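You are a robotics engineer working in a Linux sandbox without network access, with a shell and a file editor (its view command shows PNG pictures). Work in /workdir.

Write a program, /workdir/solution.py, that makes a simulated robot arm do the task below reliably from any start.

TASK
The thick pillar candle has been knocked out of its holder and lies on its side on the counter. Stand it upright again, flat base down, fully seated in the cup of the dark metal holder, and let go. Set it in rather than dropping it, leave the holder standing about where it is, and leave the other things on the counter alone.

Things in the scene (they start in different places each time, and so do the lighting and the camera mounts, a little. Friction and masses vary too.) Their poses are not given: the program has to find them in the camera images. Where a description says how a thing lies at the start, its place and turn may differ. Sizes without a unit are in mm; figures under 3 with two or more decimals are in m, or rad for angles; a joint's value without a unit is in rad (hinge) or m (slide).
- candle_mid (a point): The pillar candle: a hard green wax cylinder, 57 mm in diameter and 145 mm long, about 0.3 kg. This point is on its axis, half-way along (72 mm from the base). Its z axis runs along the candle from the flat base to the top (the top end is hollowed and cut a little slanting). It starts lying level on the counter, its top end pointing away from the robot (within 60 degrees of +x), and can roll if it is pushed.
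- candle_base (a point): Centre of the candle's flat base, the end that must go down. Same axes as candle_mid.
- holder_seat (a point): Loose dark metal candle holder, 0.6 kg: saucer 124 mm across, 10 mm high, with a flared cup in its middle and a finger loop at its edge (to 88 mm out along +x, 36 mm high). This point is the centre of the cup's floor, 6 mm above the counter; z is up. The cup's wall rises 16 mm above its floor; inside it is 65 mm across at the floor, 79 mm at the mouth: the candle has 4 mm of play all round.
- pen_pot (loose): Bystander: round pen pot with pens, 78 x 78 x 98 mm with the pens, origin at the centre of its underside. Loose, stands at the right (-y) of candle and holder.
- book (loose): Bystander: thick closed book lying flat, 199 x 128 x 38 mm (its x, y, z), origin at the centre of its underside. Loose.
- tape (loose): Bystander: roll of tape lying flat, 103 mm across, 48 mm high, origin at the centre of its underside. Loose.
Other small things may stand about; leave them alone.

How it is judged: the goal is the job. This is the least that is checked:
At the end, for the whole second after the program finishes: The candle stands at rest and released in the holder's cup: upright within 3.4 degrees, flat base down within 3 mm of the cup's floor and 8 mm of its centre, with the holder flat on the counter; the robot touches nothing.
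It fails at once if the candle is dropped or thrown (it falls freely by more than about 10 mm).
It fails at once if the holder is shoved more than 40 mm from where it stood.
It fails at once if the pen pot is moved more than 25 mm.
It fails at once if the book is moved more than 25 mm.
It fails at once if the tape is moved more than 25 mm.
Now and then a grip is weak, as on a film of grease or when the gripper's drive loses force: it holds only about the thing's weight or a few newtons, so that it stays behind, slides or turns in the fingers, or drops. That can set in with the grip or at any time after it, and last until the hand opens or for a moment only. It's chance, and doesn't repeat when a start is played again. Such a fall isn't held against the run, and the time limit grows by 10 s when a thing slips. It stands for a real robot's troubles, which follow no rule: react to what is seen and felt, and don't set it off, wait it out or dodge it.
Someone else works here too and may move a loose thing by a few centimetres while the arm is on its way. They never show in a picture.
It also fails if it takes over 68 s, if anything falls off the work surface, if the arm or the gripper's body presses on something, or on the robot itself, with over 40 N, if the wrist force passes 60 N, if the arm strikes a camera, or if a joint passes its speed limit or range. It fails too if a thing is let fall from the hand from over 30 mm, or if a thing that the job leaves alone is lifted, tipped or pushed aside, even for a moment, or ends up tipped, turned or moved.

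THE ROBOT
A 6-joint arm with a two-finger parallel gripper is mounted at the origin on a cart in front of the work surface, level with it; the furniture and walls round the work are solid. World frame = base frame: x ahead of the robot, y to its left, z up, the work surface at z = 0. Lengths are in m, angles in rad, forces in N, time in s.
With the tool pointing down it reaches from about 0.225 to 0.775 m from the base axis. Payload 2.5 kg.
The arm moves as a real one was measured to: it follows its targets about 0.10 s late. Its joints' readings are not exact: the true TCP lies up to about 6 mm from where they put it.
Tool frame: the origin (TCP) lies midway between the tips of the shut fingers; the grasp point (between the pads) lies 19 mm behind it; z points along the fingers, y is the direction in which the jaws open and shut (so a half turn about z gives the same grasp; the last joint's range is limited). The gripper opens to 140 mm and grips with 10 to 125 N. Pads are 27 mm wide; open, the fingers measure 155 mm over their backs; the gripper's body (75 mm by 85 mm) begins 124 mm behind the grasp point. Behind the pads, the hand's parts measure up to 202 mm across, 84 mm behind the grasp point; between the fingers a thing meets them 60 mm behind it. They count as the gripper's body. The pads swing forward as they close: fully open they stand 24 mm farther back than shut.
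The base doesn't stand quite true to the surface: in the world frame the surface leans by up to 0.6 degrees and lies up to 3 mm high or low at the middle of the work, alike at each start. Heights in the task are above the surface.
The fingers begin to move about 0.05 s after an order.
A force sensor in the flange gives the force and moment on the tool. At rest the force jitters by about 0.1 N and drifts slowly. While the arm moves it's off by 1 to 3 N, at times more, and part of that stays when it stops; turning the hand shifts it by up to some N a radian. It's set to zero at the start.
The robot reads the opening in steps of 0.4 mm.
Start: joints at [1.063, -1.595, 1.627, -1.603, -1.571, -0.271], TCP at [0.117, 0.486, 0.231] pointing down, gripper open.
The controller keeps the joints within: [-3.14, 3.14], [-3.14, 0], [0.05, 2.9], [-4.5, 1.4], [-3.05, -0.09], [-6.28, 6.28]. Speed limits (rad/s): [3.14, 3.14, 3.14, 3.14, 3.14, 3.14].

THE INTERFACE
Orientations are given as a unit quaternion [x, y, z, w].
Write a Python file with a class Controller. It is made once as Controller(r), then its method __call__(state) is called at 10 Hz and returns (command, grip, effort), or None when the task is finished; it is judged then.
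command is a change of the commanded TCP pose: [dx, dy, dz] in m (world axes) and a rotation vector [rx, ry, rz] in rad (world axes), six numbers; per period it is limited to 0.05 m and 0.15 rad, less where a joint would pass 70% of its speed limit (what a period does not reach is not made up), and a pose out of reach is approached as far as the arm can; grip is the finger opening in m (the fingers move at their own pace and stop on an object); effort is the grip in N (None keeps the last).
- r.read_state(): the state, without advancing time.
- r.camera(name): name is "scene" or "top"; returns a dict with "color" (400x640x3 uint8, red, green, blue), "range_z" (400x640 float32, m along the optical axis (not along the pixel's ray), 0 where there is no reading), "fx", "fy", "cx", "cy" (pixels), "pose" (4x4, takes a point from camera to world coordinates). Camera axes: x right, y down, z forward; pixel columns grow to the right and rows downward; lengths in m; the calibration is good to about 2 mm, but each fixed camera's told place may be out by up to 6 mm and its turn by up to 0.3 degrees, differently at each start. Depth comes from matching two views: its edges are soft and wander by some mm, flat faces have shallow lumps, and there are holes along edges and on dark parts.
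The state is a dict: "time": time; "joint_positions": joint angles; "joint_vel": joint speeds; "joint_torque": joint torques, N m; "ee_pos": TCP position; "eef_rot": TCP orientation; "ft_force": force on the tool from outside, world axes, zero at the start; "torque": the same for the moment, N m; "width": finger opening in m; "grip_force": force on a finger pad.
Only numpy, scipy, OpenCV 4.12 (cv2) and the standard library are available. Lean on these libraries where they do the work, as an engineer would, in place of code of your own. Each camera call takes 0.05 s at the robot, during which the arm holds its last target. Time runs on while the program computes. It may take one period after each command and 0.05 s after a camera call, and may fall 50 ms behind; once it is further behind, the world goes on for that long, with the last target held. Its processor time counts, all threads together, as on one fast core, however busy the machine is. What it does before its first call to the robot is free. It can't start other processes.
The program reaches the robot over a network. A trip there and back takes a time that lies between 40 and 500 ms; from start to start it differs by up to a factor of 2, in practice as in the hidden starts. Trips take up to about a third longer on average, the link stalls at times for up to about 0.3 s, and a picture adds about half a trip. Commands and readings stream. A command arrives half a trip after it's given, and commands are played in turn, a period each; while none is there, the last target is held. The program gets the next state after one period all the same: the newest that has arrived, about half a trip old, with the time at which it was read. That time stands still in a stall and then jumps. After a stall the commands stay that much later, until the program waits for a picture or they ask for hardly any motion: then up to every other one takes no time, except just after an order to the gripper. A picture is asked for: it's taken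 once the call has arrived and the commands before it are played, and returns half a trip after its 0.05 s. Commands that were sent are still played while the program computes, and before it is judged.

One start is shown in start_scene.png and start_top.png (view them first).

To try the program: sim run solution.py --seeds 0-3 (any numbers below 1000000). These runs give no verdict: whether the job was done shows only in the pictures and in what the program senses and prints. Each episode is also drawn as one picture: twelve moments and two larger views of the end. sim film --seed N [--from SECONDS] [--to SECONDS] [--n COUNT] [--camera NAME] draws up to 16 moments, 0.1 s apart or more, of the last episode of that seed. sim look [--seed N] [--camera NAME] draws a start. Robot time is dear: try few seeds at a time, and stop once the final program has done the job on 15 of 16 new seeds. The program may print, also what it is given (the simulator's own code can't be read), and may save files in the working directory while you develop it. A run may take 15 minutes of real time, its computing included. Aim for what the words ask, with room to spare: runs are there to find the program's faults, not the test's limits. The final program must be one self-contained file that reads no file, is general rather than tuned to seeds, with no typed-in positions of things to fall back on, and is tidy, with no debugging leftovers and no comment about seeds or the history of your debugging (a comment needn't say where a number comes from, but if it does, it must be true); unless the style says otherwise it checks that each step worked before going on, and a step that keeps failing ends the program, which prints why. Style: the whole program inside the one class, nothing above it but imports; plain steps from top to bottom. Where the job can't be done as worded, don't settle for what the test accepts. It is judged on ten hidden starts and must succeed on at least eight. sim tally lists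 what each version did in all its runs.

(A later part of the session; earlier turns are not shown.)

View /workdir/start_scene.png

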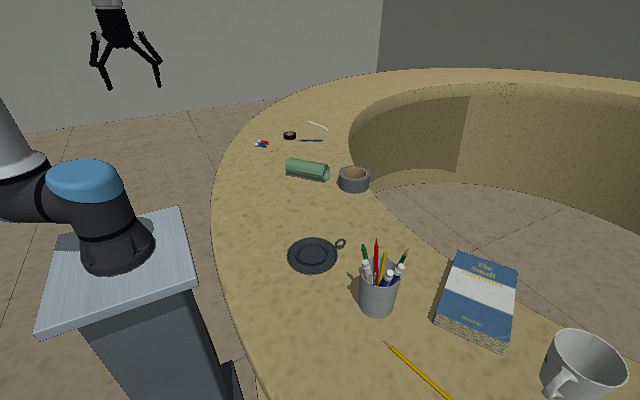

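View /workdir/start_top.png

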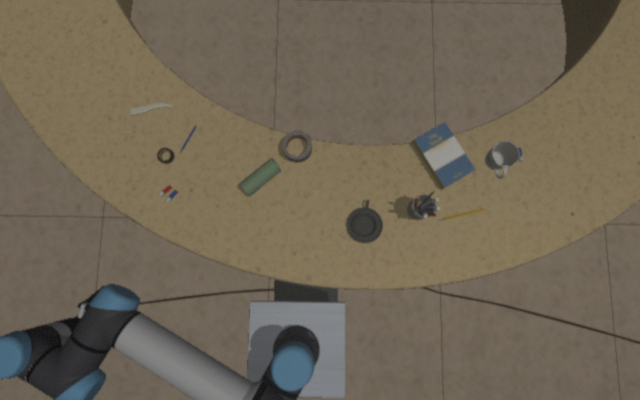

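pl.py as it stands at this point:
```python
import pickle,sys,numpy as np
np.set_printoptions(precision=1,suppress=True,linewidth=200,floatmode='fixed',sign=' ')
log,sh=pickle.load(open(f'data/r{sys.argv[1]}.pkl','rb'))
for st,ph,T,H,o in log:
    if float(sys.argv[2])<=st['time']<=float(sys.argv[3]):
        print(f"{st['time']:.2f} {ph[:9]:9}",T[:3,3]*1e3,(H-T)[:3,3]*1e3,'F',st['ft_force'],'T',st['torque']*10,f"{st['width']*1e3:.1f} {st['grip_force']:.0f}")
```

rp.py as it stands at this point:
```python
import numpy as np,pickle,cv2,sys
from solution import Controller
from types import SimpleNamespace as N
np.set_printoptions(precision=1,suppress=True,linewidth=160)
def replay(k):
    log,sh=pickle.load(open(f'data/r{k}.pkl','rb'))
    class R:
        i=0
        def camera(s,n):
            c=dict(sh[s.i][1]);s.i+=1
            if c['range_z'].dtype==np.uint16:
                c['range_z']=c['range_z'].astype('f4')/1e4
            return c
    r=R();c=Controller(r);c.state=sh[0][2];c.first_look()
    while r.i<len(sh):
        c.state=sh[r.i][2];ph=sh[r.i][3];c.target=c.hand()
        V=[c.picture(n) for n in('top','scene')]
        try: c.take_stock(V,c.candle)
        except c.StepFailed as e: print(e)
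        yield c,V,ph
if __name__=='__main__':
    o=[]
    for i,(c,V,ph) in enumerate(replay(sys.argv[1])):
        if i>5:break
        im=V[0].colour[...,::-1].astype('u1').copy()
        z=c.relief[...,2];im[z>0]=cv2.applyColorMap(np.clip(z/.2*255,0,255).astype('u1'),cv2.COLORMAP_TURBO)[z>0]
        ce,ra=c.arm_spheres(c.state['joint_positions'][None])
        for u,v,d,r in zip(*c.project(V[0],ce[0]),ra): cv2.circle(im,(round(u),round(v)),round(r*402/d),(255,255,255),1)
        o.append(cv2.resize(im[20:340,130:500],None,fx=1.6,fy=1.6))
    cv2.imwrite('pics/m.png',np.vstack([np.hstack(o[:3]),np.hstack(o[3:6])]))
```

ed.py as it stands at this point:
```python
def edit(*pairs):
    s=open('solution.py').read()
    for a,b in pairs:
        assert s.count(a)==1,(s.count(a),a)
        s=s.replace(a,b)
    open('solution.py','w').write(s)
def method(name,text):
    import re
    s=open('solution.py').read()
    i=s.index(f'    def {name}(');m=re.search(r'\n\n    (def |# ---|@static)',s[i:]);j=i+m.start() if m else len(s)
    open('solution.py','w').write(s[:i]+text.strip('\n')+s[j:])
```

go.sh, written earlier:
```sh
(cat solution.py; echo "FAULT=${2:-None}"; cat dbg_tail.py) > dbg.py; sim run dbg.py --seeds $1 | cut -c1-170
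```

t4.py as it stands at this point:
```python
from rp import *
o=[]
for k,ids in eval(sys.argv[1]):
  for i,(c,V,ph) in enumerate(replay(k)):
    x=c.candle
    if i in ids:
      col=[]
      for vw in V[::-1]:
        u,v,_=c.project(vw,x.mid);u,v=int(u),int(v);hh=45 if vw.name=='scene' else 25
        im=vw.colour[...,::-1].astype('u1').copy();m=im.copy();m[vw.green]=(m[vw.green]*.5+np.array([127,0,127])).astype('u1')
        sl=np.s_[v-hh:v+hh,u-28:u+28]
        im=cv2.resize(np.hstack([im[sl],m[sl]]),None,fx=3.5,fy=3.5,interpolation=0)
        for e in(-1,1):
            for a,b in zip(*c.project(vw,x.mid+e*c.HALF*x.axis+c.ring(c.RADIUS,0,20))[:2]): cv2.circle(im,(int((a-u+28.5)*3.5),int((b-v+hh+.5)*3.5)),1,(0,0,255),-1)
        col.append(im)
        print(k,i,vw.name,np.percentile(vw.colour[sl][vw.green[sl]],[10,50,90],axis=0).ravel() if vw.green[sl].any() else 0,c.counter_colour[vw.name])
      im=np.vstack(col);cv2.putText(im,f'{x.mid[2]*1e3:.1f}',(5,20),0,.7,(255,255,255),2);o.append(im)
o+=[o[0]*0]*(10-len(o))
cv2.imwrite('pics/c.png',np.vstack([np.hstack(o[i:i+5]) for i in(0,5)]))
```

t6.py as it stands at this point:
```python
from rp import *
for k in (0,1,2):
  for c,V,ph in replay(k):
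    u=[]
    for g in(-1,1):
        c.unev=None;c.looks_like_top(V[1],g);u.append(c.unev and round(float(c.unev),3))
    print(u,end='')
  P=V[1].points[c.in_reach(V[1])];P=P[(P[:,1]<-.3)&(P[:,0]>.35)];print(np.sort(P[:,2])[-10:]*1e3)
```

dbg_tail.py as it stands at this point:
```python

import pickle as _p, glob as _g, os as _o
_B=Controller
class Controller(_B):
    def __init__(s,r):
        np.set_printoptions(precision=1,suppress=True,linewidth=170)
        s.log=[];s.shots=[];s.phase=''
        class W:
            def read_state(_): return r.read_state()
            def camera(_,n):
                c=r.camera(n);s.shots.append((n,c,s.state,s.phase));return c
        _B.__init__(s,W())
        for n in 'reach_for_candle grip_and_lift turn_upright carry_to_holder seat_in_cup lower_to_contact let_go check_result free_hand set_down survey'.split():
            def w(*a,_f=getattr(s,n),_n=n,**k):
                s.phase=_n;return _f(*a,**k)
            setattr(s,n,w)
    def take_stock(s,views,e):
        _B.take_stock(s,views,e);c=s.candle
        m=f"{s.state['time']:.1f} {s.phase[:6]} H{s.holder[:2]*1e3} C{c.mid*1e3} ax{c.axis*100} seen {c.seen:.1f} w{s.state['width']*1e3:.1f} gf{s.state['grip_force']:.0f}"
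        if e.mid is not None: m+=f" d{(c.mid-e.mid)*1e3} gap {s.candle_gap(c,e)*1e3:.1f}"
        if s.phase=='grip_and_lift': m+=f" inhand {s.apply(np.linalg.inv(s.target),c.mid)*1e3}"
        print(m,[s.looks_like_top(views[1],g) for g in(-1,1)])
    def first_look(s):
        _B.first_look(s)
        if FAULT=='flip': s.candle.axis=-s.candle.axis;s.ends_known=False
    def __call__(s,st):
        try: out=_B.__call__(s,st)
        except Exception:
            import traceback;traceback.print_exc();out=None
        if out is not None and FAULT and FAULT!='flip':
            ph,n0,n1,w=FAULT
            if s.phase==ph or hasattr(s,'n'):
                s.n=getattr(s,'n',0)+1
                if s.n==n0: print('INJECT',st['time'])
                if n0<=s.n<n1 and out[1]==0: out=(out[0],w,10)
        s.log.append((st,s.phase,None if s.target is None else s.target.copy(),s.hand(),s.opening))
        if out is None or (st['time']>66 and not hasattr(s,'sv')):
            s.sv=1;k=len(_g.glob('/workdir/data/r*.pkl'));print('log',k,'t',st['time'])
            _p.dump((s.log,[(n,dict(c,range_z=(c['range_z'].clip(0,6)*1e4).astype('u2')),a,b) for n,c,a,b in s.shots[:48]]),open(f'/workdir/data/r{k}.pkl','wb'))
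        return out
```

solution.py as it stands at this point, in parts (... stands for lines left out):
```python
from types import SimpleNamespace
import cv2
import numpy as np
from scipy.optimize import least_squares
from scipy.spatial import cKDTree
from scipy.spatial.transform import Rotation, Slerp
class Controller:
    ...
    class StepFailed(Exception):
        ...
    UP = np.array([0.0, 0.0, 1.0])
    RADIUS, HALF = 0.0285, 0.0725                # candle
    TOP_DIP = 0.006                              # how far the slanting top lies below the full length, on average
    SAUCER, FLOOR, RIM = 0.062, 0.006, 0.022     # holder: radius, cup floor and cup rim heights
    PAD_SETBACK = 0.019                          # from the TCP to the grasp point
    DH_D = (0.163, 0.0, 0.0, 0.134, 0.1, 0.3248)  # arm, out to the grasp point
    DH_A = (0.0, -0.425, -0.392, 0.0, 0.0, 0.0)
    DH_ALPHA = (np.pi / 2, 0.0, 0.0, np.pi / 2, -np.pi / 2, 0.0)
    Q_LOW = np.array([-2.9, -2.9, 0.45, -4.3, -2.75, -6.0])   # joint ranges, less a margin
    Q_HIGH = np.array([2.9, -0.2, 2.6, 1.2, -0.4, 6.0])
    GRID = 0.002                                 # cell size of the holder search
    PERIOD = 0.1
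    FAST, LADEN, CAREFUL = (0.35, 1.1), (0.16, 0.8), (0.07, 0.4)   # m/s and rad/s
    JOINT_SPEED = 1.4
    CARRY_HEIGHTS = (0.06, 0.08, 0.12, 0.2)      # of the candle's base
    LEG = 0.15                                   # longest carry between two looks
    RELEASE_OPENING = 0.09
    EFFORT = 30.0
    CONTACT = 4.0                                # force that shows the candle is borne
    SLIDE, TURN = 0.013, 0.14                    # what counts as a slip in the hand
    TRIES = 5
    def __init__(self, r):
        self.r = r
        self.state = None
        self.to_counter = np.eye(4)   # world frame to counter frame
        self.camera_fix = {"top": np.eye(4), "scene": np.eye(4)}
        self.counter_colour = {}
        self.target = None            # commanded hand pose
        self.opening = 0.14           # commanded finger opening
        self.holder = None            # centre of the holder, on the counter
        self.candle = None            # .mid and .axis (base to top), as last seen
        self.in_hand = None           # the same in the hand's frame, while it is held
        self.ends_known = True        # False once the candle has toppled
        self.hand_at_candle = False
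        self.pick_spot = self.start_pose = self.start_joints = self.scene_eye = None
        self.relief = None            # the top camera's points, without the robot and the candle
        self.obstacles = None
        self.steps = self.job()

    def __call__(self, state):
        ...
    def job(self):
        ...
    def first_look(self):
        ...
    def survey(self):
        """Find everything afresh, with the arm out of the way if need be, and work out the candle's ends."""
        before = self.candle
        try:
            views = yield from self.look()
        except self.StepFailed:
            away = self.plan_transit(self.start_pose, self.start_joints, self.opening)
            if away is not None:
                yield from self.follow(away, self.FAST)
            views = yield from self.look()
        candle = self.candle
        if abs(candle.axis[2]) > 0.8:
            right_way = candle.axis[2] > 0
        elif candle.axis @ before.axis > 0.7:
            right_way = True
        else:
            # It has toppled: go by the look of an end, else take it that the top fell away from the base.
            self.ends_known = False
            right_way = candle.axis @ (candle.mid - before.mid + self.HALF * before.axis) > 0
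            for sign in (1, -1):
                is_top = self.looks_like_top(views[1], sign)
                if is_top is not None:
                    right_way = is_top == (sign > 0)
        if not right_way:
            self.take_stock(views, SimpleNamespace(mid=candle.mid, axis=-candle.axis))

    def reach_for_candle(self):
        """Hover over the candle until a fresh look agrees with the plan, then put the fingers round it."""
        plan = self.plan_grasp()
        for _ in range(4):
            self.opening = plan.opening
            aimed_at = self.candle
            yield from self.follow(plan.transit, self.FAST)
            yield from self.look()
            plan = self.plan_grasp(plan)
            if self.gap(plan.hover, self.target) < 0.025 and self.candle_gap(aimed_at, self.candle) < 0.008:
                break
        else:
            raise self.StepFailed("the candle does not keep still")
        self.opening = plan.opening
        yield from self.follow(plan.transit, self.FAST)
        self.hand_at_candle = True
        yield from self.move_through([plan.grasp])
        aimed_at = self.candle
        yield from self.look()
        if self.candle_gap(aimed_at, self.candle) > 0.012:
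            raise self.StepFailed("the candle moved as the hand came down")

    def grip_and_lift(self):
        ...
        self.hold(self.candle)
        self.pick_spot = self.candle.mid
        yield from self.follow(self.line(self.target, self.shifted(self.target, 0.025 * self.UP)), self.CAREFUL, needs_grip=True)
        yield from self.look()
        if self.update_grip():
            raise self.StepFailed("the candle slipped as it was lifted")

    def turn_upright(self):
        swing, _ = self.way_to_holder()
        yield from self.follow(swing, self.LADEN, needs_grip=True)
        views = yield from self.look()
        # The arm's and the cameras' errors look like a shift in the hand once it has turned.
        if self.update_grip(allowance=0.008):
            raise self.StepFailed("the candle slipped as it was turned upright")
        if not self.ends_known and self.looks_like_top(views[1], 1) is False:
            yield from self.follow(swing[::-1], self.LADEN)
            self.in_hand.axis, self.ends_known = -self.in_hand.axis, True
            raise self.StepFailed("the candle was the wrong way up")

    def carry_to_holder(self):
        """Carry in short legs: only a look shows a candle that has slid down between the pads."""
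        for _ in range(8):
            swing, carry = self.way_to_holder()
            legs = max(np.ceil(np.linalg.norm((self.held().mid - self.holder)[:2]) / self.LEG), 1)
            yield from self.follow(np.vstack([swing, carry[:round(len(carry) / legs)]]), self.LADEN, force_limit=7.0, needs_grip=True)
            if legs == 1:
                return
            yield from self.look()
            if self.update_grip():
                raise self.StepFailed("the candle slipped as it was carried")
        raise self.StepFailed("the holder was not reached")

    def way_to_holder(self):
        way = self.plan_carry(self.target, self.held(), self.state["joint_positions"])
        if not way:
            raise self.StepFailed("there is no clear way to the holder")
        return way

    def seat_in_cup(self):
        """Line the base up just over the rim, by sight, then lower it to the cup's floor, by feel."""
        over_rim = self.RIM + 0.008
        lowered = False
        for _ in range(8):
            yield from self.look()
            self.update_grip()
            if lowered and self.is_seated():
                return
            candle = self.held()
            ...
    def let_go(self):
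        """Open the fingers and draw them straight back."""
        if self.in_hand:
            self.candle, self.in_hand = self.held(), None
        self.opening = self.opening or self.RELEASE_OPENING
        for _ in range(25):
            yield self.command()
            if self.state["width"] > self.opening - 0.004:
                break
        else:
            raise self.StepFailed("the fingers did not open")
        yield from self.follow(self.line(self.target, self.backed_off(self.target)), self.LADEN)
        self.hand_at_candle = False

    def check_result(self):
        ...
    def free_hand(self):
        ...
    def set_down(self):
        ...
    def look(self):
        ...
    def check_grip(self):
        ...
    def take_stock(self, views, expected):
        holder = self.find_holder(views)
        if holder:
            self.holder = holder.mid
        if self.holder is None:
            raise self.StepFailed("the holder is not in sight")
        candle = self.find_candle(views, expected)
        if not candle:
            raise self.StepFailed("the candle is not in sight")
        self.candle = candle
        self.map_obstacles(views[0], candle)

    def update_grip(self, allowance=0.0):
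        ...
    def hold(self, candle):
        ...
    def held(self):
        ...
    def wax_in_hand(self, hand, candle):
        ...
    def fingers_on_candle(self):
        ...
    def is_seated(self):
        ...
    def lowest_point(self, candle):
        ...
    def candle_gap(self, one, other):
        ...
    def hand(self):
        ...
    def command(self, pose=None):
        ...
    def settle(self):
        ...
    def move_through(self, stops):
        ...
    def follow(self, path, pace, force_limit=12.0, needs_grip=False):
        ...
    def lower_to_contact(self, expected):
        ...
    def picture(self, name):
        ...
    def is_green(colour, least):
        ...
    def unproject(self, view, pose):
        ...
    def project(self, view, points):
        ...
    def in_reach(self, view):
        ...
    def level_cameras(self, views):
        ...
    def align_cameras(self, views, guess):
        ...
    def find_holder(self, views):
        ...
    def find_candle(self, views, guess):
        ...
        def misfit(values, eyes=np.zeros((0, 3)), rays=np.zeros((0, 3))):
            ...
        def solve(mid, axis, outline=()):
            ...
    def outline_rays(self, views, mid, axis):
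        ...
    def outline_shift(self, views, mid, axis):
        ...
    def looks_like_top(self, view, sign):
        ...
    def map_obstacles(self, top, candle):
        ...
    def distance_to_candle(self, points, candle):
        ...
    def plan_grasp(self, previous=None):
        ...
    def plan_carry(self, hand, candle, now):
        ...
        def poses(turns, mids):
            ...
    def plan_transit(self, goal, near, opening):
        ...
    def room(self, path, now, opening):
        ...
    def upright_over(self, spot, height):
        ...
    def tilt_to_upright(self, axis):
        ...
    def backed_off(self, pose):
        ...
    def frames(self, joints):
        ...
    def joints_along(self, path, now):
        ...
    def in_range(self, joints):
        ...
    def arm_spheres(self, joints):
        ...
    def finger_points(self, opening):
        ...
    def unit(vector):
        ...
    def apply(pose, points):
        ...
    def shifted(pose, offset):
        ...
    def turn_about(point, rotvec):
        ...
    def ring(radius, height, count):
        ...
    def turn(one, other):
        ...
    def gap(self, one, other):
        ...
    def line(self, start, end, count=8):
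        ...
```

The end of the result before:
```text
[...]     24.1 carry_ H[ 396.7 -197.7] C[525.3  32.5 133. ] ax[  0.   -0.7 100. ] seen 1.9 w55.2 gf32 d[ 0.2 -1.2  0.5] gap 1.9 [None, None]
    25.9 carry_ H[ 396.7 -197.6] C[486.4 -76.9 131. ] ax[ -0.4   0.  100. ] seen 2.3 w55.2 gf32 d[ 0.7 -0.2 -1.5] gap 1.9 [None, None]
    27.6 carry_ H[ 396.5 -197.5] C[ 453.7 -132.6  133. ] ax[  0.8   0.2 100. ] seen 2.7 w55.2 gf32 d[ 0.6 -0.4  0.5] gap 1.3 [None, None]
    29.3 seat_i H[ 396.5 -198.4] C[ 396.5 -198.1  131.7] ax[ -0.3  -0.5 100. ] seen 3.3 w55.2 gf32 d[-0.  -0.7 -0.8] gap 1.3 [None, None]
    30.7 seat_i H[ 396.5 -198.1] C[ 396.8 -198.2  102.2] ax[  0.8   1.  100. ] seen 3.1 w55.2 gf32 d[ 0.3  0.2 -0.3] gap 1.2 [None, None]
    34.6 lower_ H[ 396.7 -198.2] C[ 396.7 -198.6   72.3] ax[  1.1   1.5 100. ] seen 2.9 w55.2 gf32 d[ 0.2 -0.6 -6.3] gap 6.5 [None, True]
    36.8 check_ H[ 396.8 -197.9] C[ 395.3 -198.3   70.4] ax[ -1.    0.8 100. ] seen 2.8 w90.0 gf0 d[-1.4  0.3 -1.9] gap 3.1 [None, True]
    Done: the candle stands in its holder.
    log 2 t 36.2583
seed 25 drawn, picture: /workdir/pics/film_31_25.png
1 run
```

```bash
cd /workdir; python3 pl.py 1 6.8 13; python3 pl.py 1 24 26; python3 - <<'E'
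import pickle,numpy as np
np.set_printoptions(precision=3,suppress=True)
log,_=pickle.load(open('data/r1.pkl','rb'));p=None
for st,ph,T,H,o in log:
    if 13<st['time']<24 and p is not None and st['time']-p>.4: print(st['time'],T[:3,3],T[:3,2],o)
    p=st['time']
E
cat > t8.py <<'E'
from rp import *
o=[]
for k,ids in eval(sys.argv[1]):
  for i,(c,V,ph) in enumerate(replay(k)):
    x=c.candle;a=x.axis*np.sign(x.axis[2])
    if i in ids:
      col=[]
      for vw in V[::-1]:
        u,v,_=c.project(vw,x.mid+a*.07);u,v=round(u),round(v);sl=np.s_[v-16:v+16,u-16:u+16]
        col.append(cv2.resize(vw.colour[...,::-1].astype('u1')[sl],None,fx=6,fy=6,interpolation=0))
        h=(vw.points-x.mid)@a
        col.append(cv2.resize(cv2.applyColorMap(np.clip((h[sl]-.045)/.035*255,0,255).astype('u1'),cv2.COLORMAP_TURBO),None,fx=6,fy=6,interpolation=0))
      o.append(np.vstack(col))
cv2.imwrite('pics/c.png',np.hstack(o))
E
python3 t8.py "[(0,[4,5,6,8,15]),(2,[4,8,9,11,13])]"
```

View /workdir/pics/c.png

```text
6.83 reach_for [ 541.3  107.2   30.6] [  6.1   4.8  12.1] F [ 1.1  2.0 -0.8] T [ 7.1 -8.5 -0.2] 105.1 0
6.92 reach_for [ 540.7  106.7   29.5] [ 4.2  3.3  8.4] F [ 1.8  2.2  0.2] T [ 7.0 -8.6 -0.2] 105.1 0
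7.03 reach_for [ 540.7  106.7   29.5] [ 2.2  1.8  4.4] F [ 1.2  2.6  0.3] T [ 7.0 -8.5 -0.3] 105.1 0
7.13 reach_for [ 540.7  106.7   29.5] [ 0.9  0.7  1.9] F [ 1.5  2.3  0.1] T [ 6.9 -8.7 -0.3] 105.1 0
7.23 grip_and_ [ 540.7  106.7   29.5] [ 0.0 -0.0 -0.0] F [ 1.4  2.0  0.0] T [ 6.9 -8.6 -0.4] 105.1 0
7.92 grip_and_ [ 540.7  106.7   29.5] [ 0.0 -0.0 -0.0] F [ 1.7  2.3 -0.0] T [ 6.9 -8.4 -0.2] 105.1 0
8.01 grip_and_ [ 540.7  106.7   29.5] [ 0.0  0.0  0.0] F [ 1.7  2.1 -0.0] T [ 7.0 -8.6 -0.3] 105.1 0
8.12 grip_and_ [ 540.7  106.7   29.5] [-0.0  0.0 -0.0] F [ 1.5  2.2 -0.2] T [ 7.0 -8.6 -0.3] 80.5 0
8.21 grip_and_ [ 540.7  106.7   29.5] [ 0.2 -0.1  0.1] F [ 4.7 -0.0  5.2] T [ 3.2 -0.2 -0.1] 57.8 6
8.32 grip_and_ [ 540.7  106.7   29.5] [ 0.1 -0.1  0.3] F [ 1.1  2.2  4.4] T [ 1.9 -2.1 -0.5] 56.3 30
8.42 grip_and_ [ 540.7  106.7   30.7] [ 0.1 -0.1 -1.0] F [ 1.7  4.0  0.6] T [12.4 -5.5 -5.7] 56.3 27
8.52 grip_and_ [ 540.7  106.7   33.2] [ 0.0  0.0 -3.7] F [ 1.5  2.3 -0.1] T [ 6.9 -8.8  0.0] 55.6 10
8.62 grip_and_ [ 540.7  106.7   37.0] [ 0.0 -0.0 -7.4] F [ 1.6  2.1 -0.5] T [ 7.1 -9.6  0.5] 55.6 10
8.72 free_hand [ 540.7  106.7   37.0] [-0.0 -0.0 -6.7] F [ 1.8  1.8 -1.2] T [  6.8 -10.8   1.1] 55.6 10
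8.82 free_hand [ 540.7  106.7   37.0] [-0.0 -0.0 -4.7] F [ 2.0  1.3 -1.4] T [  7.0 -10.8   0.9] 55.6 10
8.92 set_down  [ 540.7  106.7   39.6] [-0.0  0.1 -2.9] F [ 1.1  1.6 -1.0] T [ 6.9 -9.8  0.4] 55.6 10
9.61 set_down  [ 540.7  106.7   42.2] [-0.0  0.1 -5.5] F [ 1.4  2.2 -4.3] T [ 12.4 -15.4  -0.2] 54.4 35
9.71 lower_to_ [ 540.7  106.7   42.2] [-0.1  0.1 -5.4] F [ 1.1  2.0 -4.5] T [ 12.7 -15.8  -0.2] 54.4 35
9.81 lower_to_ [ 540.7  106.7   42.2] [-0.1  0.1 -3.7] F [ 1.2  2.0 -4.4] T [ 12.4 -15.5  -0.4] 54.4 35
9.91 lower_to_ [ 540.7  106.7   42.2] [-0.0  0.1 -1.2] F [ 1.4  2.4 -4.3] T [ 12.1 -14.9  -0.2] 54.4 35
10.01 lower_to_ [ 540.7  106.7   41.2] [ 0.0  0.1  0.7] F [ 1.6  2.4 -4.3] T [ 12.3 -15.2  -0.3] 54.4 35
10.10 lower_to_ [ 540.7  106.7   40.2] [-0.0  0.1  1.7] F [ 1.3  2.1 -4.4] T [ 12.3 -15.4  -0.2] 54.4 35
10.21 lower_to_ [ 540.7  106.7   39.2] [-0.0  0.1  2.7] F [ 1.3  2.1 -3.9] T [ 12.3 -15.2  -0.1] 54.4 35
10.31 lower_to_ [ 540.7  106.7   39.2] [-0.0  0.1  2.0] F [ 0.9  2.3 -4.1] T [ 12.2 -15.2  -0.3] 54.4 35
10.41 lower_to_ [ 540.7  106.7   38.7] [-0.0  0.1  1.5] F [ 1.4  2.3 -4.3] T [ 12.3 -15.4  -0.2] 54.4 35
10.51 lower_to_ [ 540.7  106.7   38.2] [-0.0  0.1  1.1] F [ 1.2  2.0 -4.2] T [ 12.5 -15.5  -0.2] 54.4 35
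10.61 lower_to_ [ 540.7  106.7   37.7] [-0.1  0.1  1.2] F [ 1.1  2.1 -3.8] T [ 12.3 -15.2  -0.2] 54.4 35
10.71 lower_to_ [ 540.7  106.7   37.2] [-0.0  0.1  1.4] F [ 1.2  1.9 -3.9] T [ 12.3 -15.3  -0.1] 54.4 35
10.81 lower_to_ [ 540.7  106.7   36.7] [-0.0  0.1  1.4] F [ 1.6  1.9 -3.5] T [ 12.4 -15.3  -0.3] 54.4 35
10.90 lower_to_ [ 540.7  106.7   36.2] [-0.0  0.1  1.4] F [ 1.5  2.2 -3.9] T [ 12.3 -15.3  -0.2] 54.4 35
11.01 lower_to_ [ 540.7  106.7   35.7] [-0.0  0.1  1.4] F [ 1.4  2.4 -3.7] T [ 12.3 -15.2  -0.3] 54.4 35
11.11 lower_to_ [ 540.7  106.7   35.2] [-0.0  0.1  1.4] F [ 1.4  2.4 -3.7] T [ 12.2 -15.2  -0.3] 54.4 35
11.21 lower_to_ [ 540.7  106.7   34.7] [-0.0  0.1  1.5] F [ 1.7  3.0 -0.7] T [  9.8 -10.6  -0.9] 54.4 36
11.31 lower_to_ [ 540.7  106.7   36.0] [ 0.0  0.1  0.0] F [ 2.0  3.7  4.2] T [ 6.8 -3.2 -2.6] 54.4 36
11.40 let_go    [ 540.7  106.7   36.0] [ 0.1  0.1 -0.1] F [ 1.8  4.7  9.2] T [ 3.0  5.6 -4.3] 54.4 36
11.51 let_go    [ 540.7  106.7   36.0] [ 0.1  0.1 -0.2] F [  1.4   5.4  13.4] T [-0.3 13.3 -5.8] 54.4 37
11.61 let_go    [ 540.7  106.7   36.0] [ 0.0  0.1  0.0] F [ 0.7  3.1  2.9] T [ 5.9 -2.0 -2.7] 54.4 36
11.71 let_go    [ 540.7  106.7   36.0] [ 0.0  0.0  0.0] F [ 1.4  2.4  0.6] T [ 6.8 -8.4 -0.4] 76.7 0
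11.81 let_go    [ 541.9  107.6   38.4] [-1.1 -1.0 -2.4] F [ 5.0  2.6 -0.0] T [  8.1 -14.3   1.8] 90.0 0
11.91 let_go    [ 544.3  109.5   43.1] [-3.5 -2.8 -7.1] F [ 1.8  2.3  0.0] T [ 6.9 -8.6 -0.2] 90.0 0
12.01 let_go    [ 547.8  112.3   50.2] [ -7.1  -5.6 -14.2] F [ 1.5  2.1 -0.1] T [ 6.8 -8.6 -0.4] 90.0 0
12.10 let_go    [ 552.5  116.0   59.7] [-11.2  -8.7 -22.3] F [ 1.1  1.9 -1.0] T [ 7.0 -8.6 -0.1] 90.0 0
12.21 let_go    [ 558.4  120.7   71.6] [-15.1 -11.9 -30.2] F [ 0.9  1.9 -1.1] T [ 7.1 -8.9 -0.3] 90.0 0
12.31 let_go    [ 564.3  125.4   83.4] [-17.9 -14.1 -35.8] F [ 0.7  2.3 -0.5] T [ 7.1 -8.7 -0.2] 90.0 0
12.41 let_go    [ 570.2  130.0   95.3] [-19.5 -15.4 -39.1] F [ 0.1  2.2 -1.1] T [ 7.1 -8.9 -0.3] 90.0 0
12.50 let_go    [ 574.9  133.7  104.8] [-19.2 -15.2 -38.7] F [ 1.4  1.8 -0.8] T [ 7.0 -8.7 -0.3] 90.0 0
12.60 let_go    [ 578.5  136.5  111.9] [-16.8 -13.4 -34.1] F [ 0.3  2.2 -0.8] T [ 7.3 -8.8 -0.3] 90.0 0
12.70 let_go    [ 580.8  138.4  116.6] [-13.3 -10.6 -27.0] F [ 1.0  1.7  0.1] T [ 7.1 -8.7 -0.1] 90.0 0
12.81 let_go    [ 582.0  139.3  119.0] [ -8.8  -7.1 -18.1] F [ 1.5  1.8 -0.4] T [ 7.0 -8.8 -0.2] 90.0 0
12.90 survey    [ 582.0  139.3  119.0] [ -5.2  -4.2 -10.6] F [ 0.6  2.1 -0.5] T [ 7.1 -8.8 -0.3] 90.0 0
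24.25 grip_and_ [ 530.5   84.4   28.2] [ 0.0  0.0  0.0] F [ 1.0  2.4  0.5] T [ 5.6 -6.0 -0.2] 105.1 0
24.36 grip_and_ [ 530.5   84.4   28.2] [-0.0 -0.0 -0.0] F [ 1.1  2.2  0.3] T [ 5.8 -6.3 -0.2] 104.0 0
24.45 grip_and_ [ 530.5   84.4   28.2] [ 0.0  0.0  0.0] F [ 0.9  2.4  0.3] T [ 5.5 -6.2 -0.3] 82.8 0
24.56 grip_and_ [ 530.5   84.4   28.2] [ 0.1 -0.1  0.1] F [-3.7 15.7 13.0] T [ 19.2  17.7 -12.9] 55.9 20
24.65 grip_and_ [ 530.5   84.4   29.4] [ 0.1 -0.0 -1.0] F [ 0.9  2.6  3.5] T [ 3.7 -1.4 -1.2] 55.6 30
24.75 grip_and_ [ 530.5   84.4   31.9] [ 0.1  0.0 -3.5] F [ 0.9  2.7  3.7] T [ 3.7 -1.6 -1.3] 55.6 30
24.86 grip_and_ [ 530.5   84.4   35.7] [ 0.1 -0.0 -7.2] F [ 1.4  2.4  1.1] T [ 4.9 -5.2 -0.5] 55.6 30
24.96 grip_and_ [ 530.5   84.4   40.7] [ -0.1   0.1 -11.7] F [ 1.1  2.3 -4.3] T [  9.8 -10.9  -0.2] 55.6 30
25.05 grip_and_ [ 530.5   84.4   45.7] [ -0.2   0.1 -14.9] F [ 1.2  1.7 -4.3] T [  9.7 -10.9  -0.1] 55.6 30
25.16 grip_and_ [ 530.5   84.4   49.4] [ -0.2   0.1 -15.1] F [ 1.0  2.4 -4.2] T [  9.8 -10.9  -0.3] 55.6 30
25.26 grip_and_ [ 530.5   84.4   51.9] [ -0.2   0.1 -13.0] F [ 0.8  1.7 -4.8] T [  9.7 -10.9  -0.3] 55.6 30
25.36 grip_and_ [ 530.5   84.4   53.2] [-0.1  0.1 -9.4] F [ 1.5  1.9 -4.9] T [  9.6 -10.7  -0.2] 55.6 30
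25.46 grip_and_ [ 530.5   84.4   53.2] [-0.1  0.1 -5.3] F [ 1.3  1.8 -4.5] T [  9.4 -10.6  -0.2] 55.6 30
25.56 grip_and_ [ 530.5   84.4   53.2] [-0.1  0.1 -2.4] F [ 1.1  1.6 -4.0] T [  9.6 -10.7  -0.2] 55.6 30
25.66 turn_upri [ 530.5   84.3   55.3] [-0.0  0.2 -2.3] F [ 0.7  2.1 -3.9] T [  9.4 -10.6  -0.3] 55.6 30
13.8417 [0.579 0.134 0.12 ] [-0.435 -0.348 -0.83 ] 0.105
15.3833 [0.566 0.114 0.117] [-0.386 -0.325 -0.863] 0.105
16.6 [0.566 0.114 0.115] [-0.387 -0.328 -0.862] 0.105
17.8333 [0.565 0.114 0.116] [-0.378 -0.326 -0.867] 0.105
19.175 [0.57  0.117 0.113] [-0.426 -0.36  -0.83 ] 0.105
19.9167 [0.566 0.116 0.115] [-0.394 -0.342 -0.853] 0.105
21.1167 [0.56  0.11  0.118] [-0.332 -0.288 -0.898] 0.105
```

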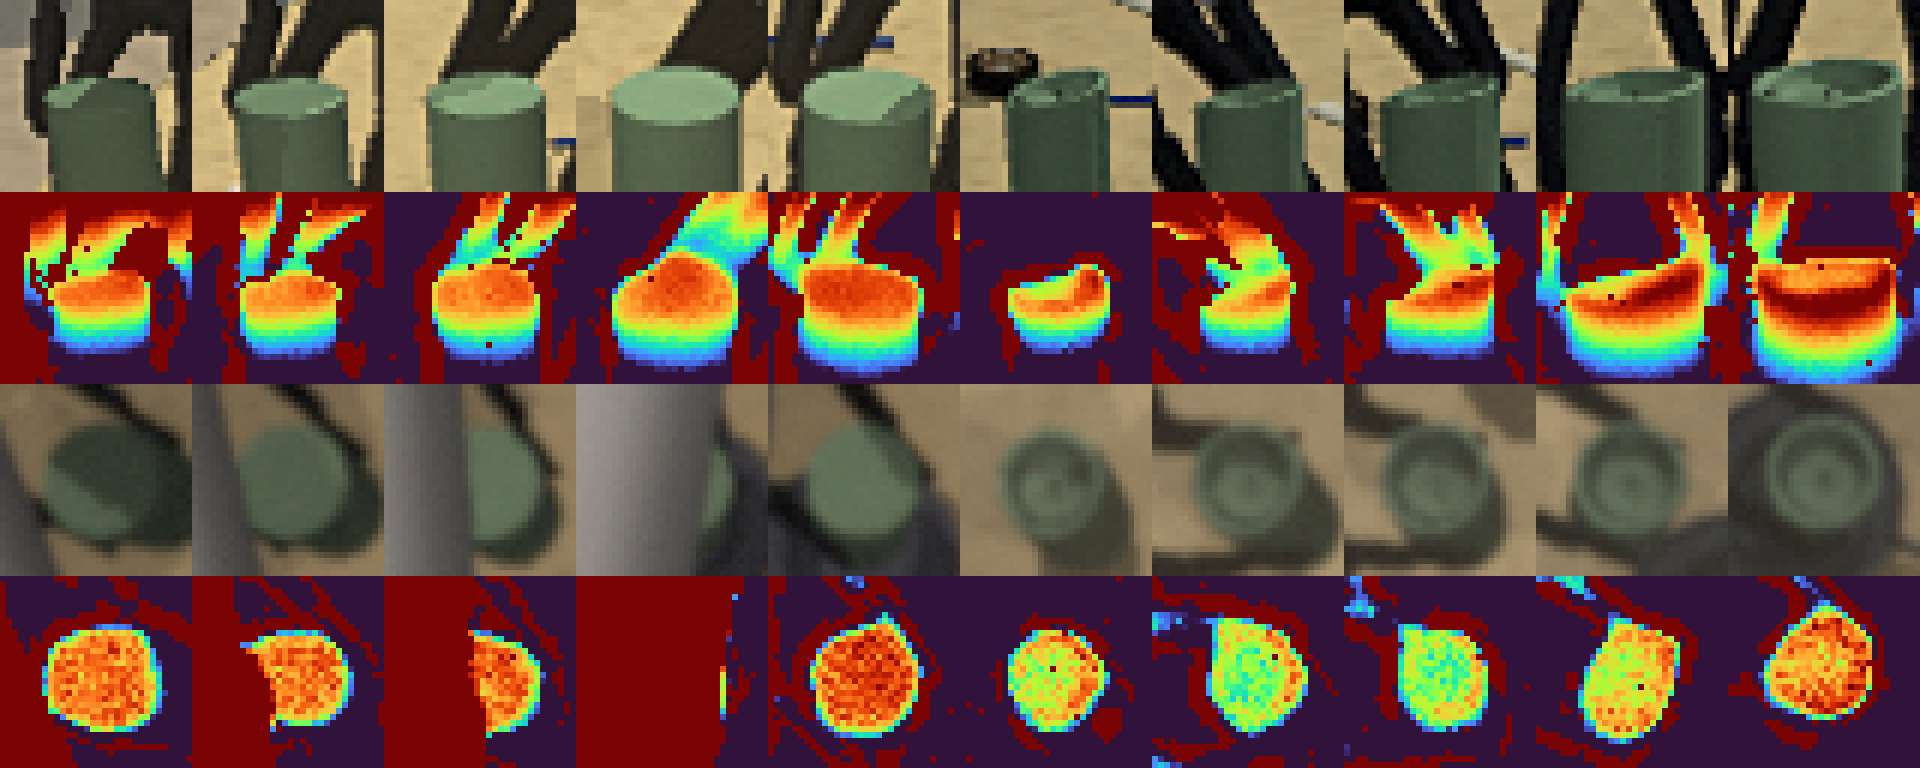

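```bash
cd /workdir; python3 - <<'E'
from ed import *
method('looks_like_top','''
    def looks_like_top(self, views, sign):
        """Whether one end of the candle looks hollowed or flat; None if that is unclear.

        The flat base is evenly shaded, apart from shadow edges, which the median passes over.
        """
        normal = sign * self.candle.axis
        contrasts = []
        for view in views:
            offset = view.eye - self.candle.mid - (self.HALF - 0.003) * normal
            if normal @ self.unit(offset) < 0.25:
                continue
            with np.errstate(divide="ignore", invalid="ignore"):
                depth = -(offset @ normal) / (view.rays @ normal)
                face = np.linalg.norm(offset + view.rays * depth[..., None], axis=2) < 0.7 * self.RADIUS
            if face.sum() < 25 or np.mean(view.green[face]) < 0.8:
                continue
            shade = np.log(view.colour.sum(axis=2) + 1)
            contrast = cv2.morphologyEx(shade, cv2.MORPH_GRADIENT, np.ones((3, 3)))
            contrasts.append(np.percentile(contrast[face & view.green], 30))
        return contrasts
''')
E
cat > t6.py <<'E'
from rp import *
np.set_printoptions(precision=3)
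for k in (0,1,2):
  for i,(c,V,ph) in enumerate(replay(k)):
    if c.candle.axis[2]<-.5: c.take_stock(V,N(mid=c.candle.mid,axis=-c.candle.axis))
    print(k,i,round(c.candle.axis[2]),[[np.array(c.looks_like_top([v],g)) for v in V] for g in(-1,1)])
E
python3 t6.py | sed 's/array//g; s/, dtype=float..//g'
```

```text
0 0 0 [[([]), ([])], [([]), ([0.097])]]
0 1 0 [[([]), ([])], [([]), ([0.097])]]
0 2 0 [[([]), ([])], [([]), ([0.09])]]
0 3 0 [[([]), ([])], [([]), ([0.095])]]
0 4 1 [[([]), ([])], [([0.085]), ([0.568])]]
0 5 1 [[([]), ([])], [([0.036]), ([0.051])]]
0 6 1 [[([]), ([])], [([]), ([0.208])]]
0 7 1 [[([]), ([])], [([]), ([0.027])]]
0 8 1 [[([]), ([])], [([]), ([0.03])]]
0 9 1 [[([]), ([])], [([]), ([0.032])]]
0 10 1 [[([]), ([])], [([0.03]), ([0.038])]]
0 11 1 [[([]), ([])], [([0.031]), ([0.026])]]
0 12 1 [[([]), ([])], [([0.027]), ([0.028])]]
0 13 1 [[([]), ([])], [([0.03]), ([0.029])]]
0 14 1 [[([]), ([])], [([0.03]), ([0.041])]]
0 15 1 [[([]), ([])], [([0.03]), ([0.032])]]
0 16 1 [[([]), ([])], [([0.031]), ([0.044])]]
0 17 1 [[([]), ([])], [([0.027]), ([0.031])]]
0 18 1 [[([]), ([])], [([0.024]), ([0.026])]]
0 19 1 [[([]), ([])], [([0.031]), ([0.029])]]
0 20 1 [[([]), ([])], [([0.024]), ([0.036])]]
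0 21 1 [[([]), ([])], [([0.031]), ([0.03])]]
0 22 1 [[([]), ([])], [([0.031]), ([0.028])]]
1 0 0 [[([]), ([0.061])], [([]), ([])]]
1 1 0 [[([]), ([0.058])], [([]), ([])]]
1 2 0 [[([]), ([0.052])], [([]), ([])]]
1 3 0 [[([]), ([0.054])], [([]), ([])]]
1 4 0 [[([]), ([0.058])], [([]), ([])]]
1 5 0 [[([]), ([0.047])], [([]), ([])]]
1 6 0 [[([]), ([0.055])], [([]), ([])]]
1 7 0 [[([]), ([0.052])], [([]), ([])]]
1 8 0 [[([]), ([0.059])], [([]), ([])]]
1 9 0 [[([]), ([0.064])], [([]), ([])]]
1 10 0 [[([]), ([0.058])], [([]), ([])]]
1 11 0 [[([]), ([0.059])], [([]), ([])]]
1 12 0 [[([]), ([0.06])], [([]), ([])]]
1 13 1 [[([]), ([])], [([0.18]), ([0.313])]]
1 14 1 [[([]), ([])], [([0.16]), ([0.294])]]
1 15 1 [[([]), ([])], [([0.175]), ([0.369])]]
1 16 1 [[([]), ([])], [([0.163]), ([0.366])]]
1 17 1 [[([]), ([])], [([0.166]), ([0.385])]]
1 18 1 [[([]), ([])], [([0.163]), ([0.333])]]
1 19 1 [[([]), ([])], [([0.165]), ([0.34])]]
1 20 1 [[([]), ([])], [([0.171]), ([0.382])]]
1 21 1 [[([]), ([])], [([0.157]), ([0.404])]]
1 22 1 [[([]), ([])], [([0.179]), ([0.445])]]
2 0 0 [[([]), ([])], [([]), ([])]]
2 1 0 [[([]), ([])], [([]), ([])]]
2 2 0 [[([]), ([])], [([]), ([])]]
2 3 1 [[([]), ([])], [([0.124]), ([])]]
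2 4 1 [[([]), ([])], [([0.132]), ([0.5])]]
2 5 1 [[([]), ([])], [([0.118]), ([0.533])]]
2 6 1 [[([]), ([])], [([0.141]), ([0.668])]]
2 7 1 [[([]), ([])], [([0.144]), ([0.537])]]
2 8 1 [[([]), ([])], [([]), ([])]]
2 9 1 [[([]), ([])], [([0.111]), ([])]]
2 10 1 [[([]), ([])], [([0.125]), ([])]]
2 11 1 [[([]), ([])], [([0.111]), ([])]]
2 12 1 [[([]), ([])], [([0.11]), ([])]]
2 13 1 [[([]), ([])], [([0.11]), ([])]]
2 14 1 [[([]), ([])], [([0.125]), ([0.267])]]
2 15 1 [[([]), ([])], [([0.11]), ([0.233])]]
```

```bash
cd /workdir; python3 - <<'E'
from ed import *
edit(("            shade = np.log(view.colour.sum(axis=2) + 1)\n",""),("morphologyEx(shade,","morphologyEx(view.colour.sum(axis=2),"),("view.green], 30))","view.green], 25))"))
E
python3 t6.py | sed 's/array//g; s/, dtype=float..//g; s/[][() ]\+/ /g' | paste - - -
```

```text
0 0 0 , , , 20. 	0 1 0 , , , 21. 	0 2 0 , , , 19. 
0 3 0 , , , 20.25 	0 4 1 , , 13. , 47.5 	0 5 1 , , 8. , 17. 
0 6 1 , , , 73.5 	0 7 1 , , , 11. 	0 8 1 , , , 12. 
0 9 1 , , , 13.75 	0 10 1 , , 8. , 14. 	0 11 1 , , 9. , 10. 
0 12 1 , , 8. , 10. 	0 13 1 , , 8. , 9.75 	0 14 1 , , 8.25 , 15.25 
0 15 1 , , 9. , 13. 	0 16 1 , , 8. , 17. 	0 17 1 , , 8. , 12.75 
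0 18 1 , , 7. , 10.5 	0 19 1 , , 9. , 10.5 	0 20 1 , , 7. , 14. 
0 21 1 , , 8. , 12. 	0 22 1 , , 9. , 11. 	1 0 0 , 10. , , 
1 1 0 , 10. , , 	1 2 0 , 8. , , 	1 3 0 , 9. , , 
1 4 0 , 10. , , 	1 5 0 , 8. , , 	1 6 0 , 9. , , 
1 7 0 , 9. , , 	1 8 0 , 10. , , 	1 9 0 , 11. , , 
1 10 0 , 9. , , 	1 11 0 , 10. , , 	1 12 0 , 10. , , 
1 13 1 , , 48.75 , 58. 	1 14 1 , , 45. , 68.5 	1 15 1 , , 45.5 , 95. 
1 16 1 , , 45. , 96. 	1 17 1 , , 44. , 105. 	1 18 1 , , 41. , 75.25 
1 19 1 , , 44. , 80. 	1 20 1 , , 47. , 100.75 	1 21 1 , , 43.5 , 115.5 
1 22 1 , , 49. , 122. 	2 0 0 , , , 	2 1 0 , , , 
2 2 0 , , , 	2 3 1 , , 29. , 	2 4 1 , , 30. , 122.25 
2 5 1 , , 29. , 120.25 	2 6 1 , , 34. , 163. 	2 7 1 , , 36.25 , 129. 
2 8 1 , , , 	2 9 1 , , 27.5 , 	2 10 1 , , 30.25 , 
2 11 1 , , 28. , 	2 12 1 , , 27. , 	2 13 1 , , 27. , 
2 14 1 , , 30. , 60.5 	2 15 1 , , 28. , 53.5
```

```bash
cd /workdir; python3 - <<'E'
from ed import *
method('looks_like_top','''
    def looks_like_top(self, views, sign):
        """Whether one end of the candle looks hollowed or flat, in the first view that can tell; else None.

        The flat base is evenly shaded, apart from shadow edges, which the lower quartile passes over.
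        """
        normal = sign * self.candle.axis
        for view in views:
            offset = view.eye - self.candle.mid - (self.HALF - 0.003) * normal
            if normal @ self.unit(offset) < 0.25:
                continue
            with np.errstate(divide="ignore", invalid="ignore"):
                depth = -(offset @ normal) / (view.rays @ normal)
                face = np.linalg.norm(offset + view.rays * depth[..., None], axis=2) < 0.7 * self.RADIUS
            if face.sum() < 25 or np.mean(view.green[face]) < 0.8:
                continue
            contrasts = cv2.morphologyEx(view.colour.sum(axis=2), cv2.MORPH_GRADIENT, np.ones((3, 3)))
            contrast = np.percentile(contrasts[face & view.green], 25)
            if not 14 < contrast < 19:
                return bool(contrast >= 19)
        return None
''')
method('turn_upright','''
    def turn_upright(self):
        swing, _ = self.way_to_holder()
        yield from self.follow(swing, self.LADEN, needs_grip=True)
        self.trail = swing
        views = yield from self.look()
        # The arm's and the cameras' errors look like a shift in the hand once it has turned.
        if self.update_grip(allowance=0.008):
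            raise self.StepFailed("the candle slipped as it was turned upright")
        yield from self.check_way_up(views)
''')
method('carry_to_holder','''
    def carry_to_holder(self):
        """Carry in short legs: only a look shows a candle that has slid down between the pads."""
        for _ in range(8):
            swing, carry = self.way_to_holder()
            legs = max(np.ceil(np.linalg.norm((self.held().mid - self.holder)[:2]) / self.LEG), 1)
            leg = np.vstack([swing, carry[:1 + round((len(carry) - 1) / legs)]])
            yield from self.follow(leg, self.LADEN, force_limit=7.0, needs_grip=True)
            if legs == 1:
                return
            self.trail = np.vstack([self.trail, leg])
            views = yield from self.look()
            if self.update_grip():
                raise self.StepFailed("the candle slipped as it was carried")
            yield from self.check_way_up(views)
        raise self.StepFailed("the holder was not reached")

    def check_way_up(self, views):
        """A candle that had toppled may show its base on top: then take it back to where it lay."""
        if not self.ends_known and self.looks_like_top(views, 1) is False:
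            yield from self.follow(self.trail[::-1], self.LADEN)
            self.in_hand.axis, self.ends_known = -self.in_hand.axis, True
            raise self.StepFailed("the candle was the wrong way up")
''')
edit(("self.looks_like_top(views[1], sign)","self.looks_like_top(views, sign)"),
("if self.gap(plan.hover, self.target) < 0.025 and self.candle_gap","if self.candle_gap"),
("""        self.candle = candle
        self.map_obstacles""","""        if not self.in_hand and abs(candle.axis[2]) < 0.07 and candle.mid[2] < self.RADIUS + 0.004:
            candle.axis[2], candle.mid[2] = 0.0, self.RADIUS   # it lies flat on the counter
            candle.axis = self.unit(candle.axis)
        self.candle = candle
        self.map_obstacles"""),
("""        self.hand_at_candle = False
        self.pick_spot = self.start_pose = self.start_joints = self.scene_eye = None
""","""        self.hand_at_candle = False   # from the descent until the hand has backed away
        self.pick_spot = None         # where the candle was picked up
        self.trail = None             # the hand's path since then
        self.start_pose = self.start_joints = self.scene_eye = None
"""),
("""            if self.state["width"] > self.opening - 0.004:
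                break
        else:
            raise self.StepFailed("the fingers did not open")
""","""            if self.state["width"] > self.opening - 0.004:
                break
        else:
            raise self.StepFailed("the fingers did not open")
"""),
)
s=open('dbg_tail.py').read().replace("looks_like_top(views[1],g)","looks_like_top(views,g)");open('dbg_tail.py','w').write(s)
E
rm data/r*.pkl; sh go.sh 23 "'flip'"; sh go.sh 26 "('seat_in_cup',2,6,.08)"; sh go.sh 27 "('carry_to_holder',8,14,.11)"
```

```text
seed 23: ran (50.0 s, 1.27 s of it while the program computed)
  peaks (forces smoothed over 0.04 s; joint_speed as a share of its limit): {'wrist_N': 10.66, 'joint_speed': 0.39}; upsets: ['candle was moved 27 mm at 1.7 s']
  printed:
    0.0  H[483.9 -88.4] C[400.5 194.3  28.5] ax[ 72.2 -69.2   0. ] seen 2.5 w139.9 gf0 [None, True]
    3.3 reach_ H[483.9 -88.4] C[417.4 214.3  28.5] ax[-71.4  70.    0. ] seen 2.4 w105.1 gf0 d[16.9 20.   0. ] gap 26.9 [True, None]
    4.5 reach_ H[483.9 -88.5] C[417.5 214.8  28.5] ax[-71.8  69.6   0. ] seen 2.4 w105.1 gf0 d[0.1 0.4 0. ] gap 0.8 [True, None]
    7.5 reach_ H[483.9 -88.5] C[417.4 214.5  28.5] ax[-72.8  68.6   0. ] seen 2.1 w105.1 gf0 d[-0.1 -0.3  0. ] gap 1.3 [True, None]
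    9.7 grip_a H[483.9 -88.4] C[417.2 216.   53.4] ax[-73.5  67.8   1.8] seen 2.0 w55.2 gf30 d[-0.2  1.5 -0.1] gap 3.4 inhand [-0.4  0.7  2.9] [True, None]
    14.1 turn_u H[483.6 -88.2] C[415.4 204.2 143.6] ax[ -1.7   1.1 100. ] seen 2.1 w55.2 gf30 d[ -1.8 -11.8  11.1] gap 16.8 [None, False]
    Try 1 failed at 17.6 s: the candle was the wrong way up.
    18.4 free_h H[483.8 -88.4] C[421.5 212.3  52.8] ax[ 73.8 -67.5  -1.7] seen 2.0 w55.2 gf30 d[15.2 -8.6 10.5] gap 20.6 [None, True]
    23.2 survey H[483.8 -88.5] C[417.8 209.5  28.5] ax[ 72.  -69.4   0. ] seen 2.4 w90.0 gf0 d[-3.8 -2.7  0.4] gap 4.8 [None, True]
    25.9 reach_ H[484.  -88.3] C[418.1 208.6  28.5] ax[ 71.7 -69.7   0. ] seen 2.5 w105.1 gf0 d[ 0.3 -1.   0. ] gap 1.2 [None, True]
    28.9 reach_ H[484.  -87.8] C[419.2 207.4  28.5] ax[ 71.6 -69.8   0. ] seen 1.8 w105.1 gf0 d[ 1.1 -1.2  0. ] gap 1.6 [None, True]
    31.1 grip_a H[484.1 -87.8] C[417.7 207.4  52.4] ax[ 71.2 -70.2   1.7] seen 1.8 w55.6 gf30 d[-1.5  0.  -1.1] gap 2.7 inhand [ 0.2 -1.1  4. ] [None, True]
    34.4 turn_u H[483.9 -88.3] C[425.3 200.9 134.8] ax[ 0.8 -3.9 99.9] seen 2.0 w55.6 gf30 d[ 7.6 -6.5  2.3] gap 12.6 [None, True]
    36.8 carry_ H[483.7 -88.1] C[478.2  63.2 132.6] ax[  0.2  -1.5 100. ] seen 2.1 w55.6 gf30 d[1.1 0.6 0.1] gap 1.9 [None, True]
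    38.6 carry_ H[483.8 -88.3] C[486.9 -11.6 131.8] ax[ -0.4  -1.5 100. ] seen 2.3 w55.6 gf30 d[ 0.1  0.3 -0.7] gap 1.6 [None, True]
    40.5 seat_i H[484.4 -88.7] C[483.8 -88.5 133.2] ax[ -0.8   1.2 100. ] seen 2.6 w55.6 gf30 d[-0.1 -0.2  0.7] gap 1.4 [None, True]
    42.2 seat_i H[484.3 -88.6] C[484.2 -88.6 101.8] ax[ -0.6   0.8 100. ] seen 2.5 w55.6 gf30 d[-0.2  0.1 -0.7] gap 1.1 [None, True]
    46.2 lower_ H[484.2 -88.5] C[484.9 -89.1  78. ] ax[  1.4   1.1 100. ] seen 2.4 w55.6 gf31 d[ 0.6 -0.6 -0.8] gap 1.8 [None, True]
    48.5 check_ H[484.2 -88.7] C[484.7 -89.6  75.7] ax[  1.2  -0.  100. ] seen 2.5 w90.0 gf0 d[-0.2 -0.5 -2.3] gap 2.6 [None, True]
    Done: the candle stands in its holder.
    log 0 t 47.9333
seed 23 drawn, picture: /workdir/pics/film_32_23.png
1 run
seed 26: ran (19.47 s, 0.42 s of it while the program computed)
  peaks (forces smoothed over 0.04 s; joint_speed as a share of its limit): {'wrist_N': 6.76, 'joint_speed': 0.28}
  printed:
    0.0  H[495.  -74.6] C[544.2 116.3  28.5] ax[95.  31.1  0. ] seen 2.3 w139.9 gf0 [False, None]
    3.7 reach_ H[494.9 -73.8] C[544.1 116.9  28.5] ax[94.7 32.1  0. ] seen 1.2 w105.1 gf0 d[-0.2  0.6  0. ] gap 1.4 [False, None]
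    6.5 reach_ H[494.9 -73.7] C[544.7 116.6  28.5] ax[95.6 29.2  0. ] seen 1.1 w105.1 gf0 d[ 0.7 -0.2  0. ] gap 2.7 [False, None]
    8.6 grip_a H[494.7 -73.7] C[542.3 118.7  53.5] ax[95.8 28.6  3.2] seen 1.0 w55.9 gf30 d[-2.4  2.1 -0. ] gap 6.1 inhand [-2.2 -2.3  4. ] [False, None]
    12.1 turn_u H[495.  -74.5] C[539.6 120.3 134.1] ax[-0.1 -3.3 99.9] seen 1.8 w55.9 gf31 d[-2.7  1.6  1.6] gap 5.0 [None, True]
    13.9 carry_ H[495.1 -74.5] C[526.9  17.7 131.8] ax[-1.8 -4.2 99.9] seen 2.1 w55.9 gf31 d[ 0.5 -0.7 -0.7] gap 3.9 [None, True]
    INJECT 15.175
    Try 1 failed at 15.8 s: the candle fell from the hand.
    18.0 survey H[495.6 -74.6] C[499.6 -75.3  78.1] ax[  1.6  -1.3 100. ] seen 2.5 w90.0 gf0 d[  4.6  -0.8 -54.4] gap 54.8 [None, True]
    Done: the candle stands in its holder.
    log 1 t 17.4833
seed 26 drawn, picture: /workdir/pics/film_33_26.png
1 run
seed 27: ran (45.05 s, 1.53 s of it while the program computed)
  peaks (forces smoothed over 0.04 s; joint_speed as a share of its limit): {'wrist_N': 13.45, 'joint_speed': 0.45}; upsets: ['candle was moved 32 mm at 3.5 s']
  printed:
    0.0  H[436.5 220.8] C[ 572.8 -252.7   28.5] ax[ 98.3 -18.5   0. ] seen 3.7 w139.9 gf0 [None, None]
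    5.1 reach_ H[436.5 220.8] C[ 546.  -234.3   28.5] ax[ 98.3 -18.4   0. ] seen 3.6 w105.1 gf0 d[-26.8  18.4   0. ] gap 32.5 [None, None]
    6.6 reach_ H[436.6 220.9] C[ 546.1 -234.1   28.5] ax[ 98.4 -17.9   0. ] seen 3.6 w105.1 gf0 d[0.1 0.2 0. ] gap 0.6 [True, None]
    9.5 reach_ H[436.6 220.7] C[ 546.1 -234.5   28.5] ax[ 98.2 -18.7   0. ] seen 3.1 w105.1 gf0 d[-0.  -0.4  0. ] gap 0.9 [None, None]
    11.8 grip_a H[436.6 220.6] C[ 545.6 -232.6   52.8] ax[ 98.2 -18.6   2.3] seen 3.0 w55.9 gf30 d[-0.5  1.9 -0.7] gap 3.4 inhand [-2.2 -1.4  4.1] [None, None]
    16.4 turn_u H[436.2 220.6] C[ 548.9 -232.5  131.9] ax[ -1.7   0.6 100. ] seen 3.3 w55.9 gf31 d[ 3.3  0.2 -0.6] gap 4.6 [None, True]
    INJECT 17.1917
    Try 1 failed at 17.5 s: the candle fell from the hand.
    19.7 survey H[436.8 220.2] C[ 561.6 -155.9   74.9] ax[ -1.2   0.9 100. ] seen 2.5 w90.0 gf0 d[  1.9 -34.7 -57.6] gap 67.6 [None, True]
    21.5 reach_ H[436.  220.7] C[ 561.9 -155.7   74.6] ax[ -1.   1. 100.] seen 2.5 w105.1 gf0 d[ 0.3  0.2 -0.3] gap 0.6 [None, True]
    24.4 reach_ H[436.1 220.5] C[ 561.5 -155.4   74.7] ax[ -1.4   1.  100. ] seen 2.6 w105.1 gf0 d[-0.3  0.3  0.1] gap 0.7 [None, True]
    26.6 grip_a H[436.3 220.8] C[ 563.3 -158.7   98.3] ax[ -2.1   1.5 100. ] seen 2.7 w55.9 gf30 d[ 1.8 -3.3 -1.4] gap 4.8 inhand [-1.8 -3.2  5. ] [None, True]
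    28.2 turn_u H[436.4 220.7] C[ 563.6 -158.5  132.4] ax[ -0.5  -0.6 100. ] seen 2.9 w55.9 gf30 d[ 0.2  0.3 -0.1] gap 1.0 [None, True]
    30.6 carry_ H[436.6 220. ] C[553.6 -15.5 131.5] ax[ -1.  -0. 100.] seen 2.5 w55.9 gf30 d[ 0.4 -0.8 -1. ] gap 1.8 [None, True]
    32.9 carry_ H[436.9 221.5] C[509.6 113.4 132.6] ax[  0.7  -0.1 100. ] seen 2.3 w55.9 gf30 d[ 0.8 -0.   0.1] gap 1.3 [None, True]
    35.3 seat_i H[436.6 221.2] C[438.3 220.3 132.6] ax[  0.8  -0.8 100. ] seen 2.3 w55.9 gf30 d[ 1.4 -1.1  0.1] gap 2.6 [None, True]
    37.1 seat_i H[436.6 221.2] C[436.4 221.5 101.7] ax[  0.6   1.1 100. ] seen 2.1 w55.9 gf30 d[-0.3  0.3 -0.8] gap 1.4 [None, True]
    41.1 lower_ H[436.5 220.9] C[437.2 220.6  74.1] ax[  0.8   2.  100. ] seen 2.0 w55.9 gf30 d[ 0.6 -0.6 -4.8] gap 5.2 [None, True]
    43.6 check_ H[436.6 221.1] C[435.4 220.   73.8] ax[ -1.2   0.4 100. ] seen 2.0 w90.0 gf0 d[-1.7 -0.6 -0.3] gap 2.9 [None, True]
    Done: the candle stands in its holder.
    log 2 t 42.9417
seed 27 drawn, picture: /workdir/pics/film_34_27.png
1 run
```

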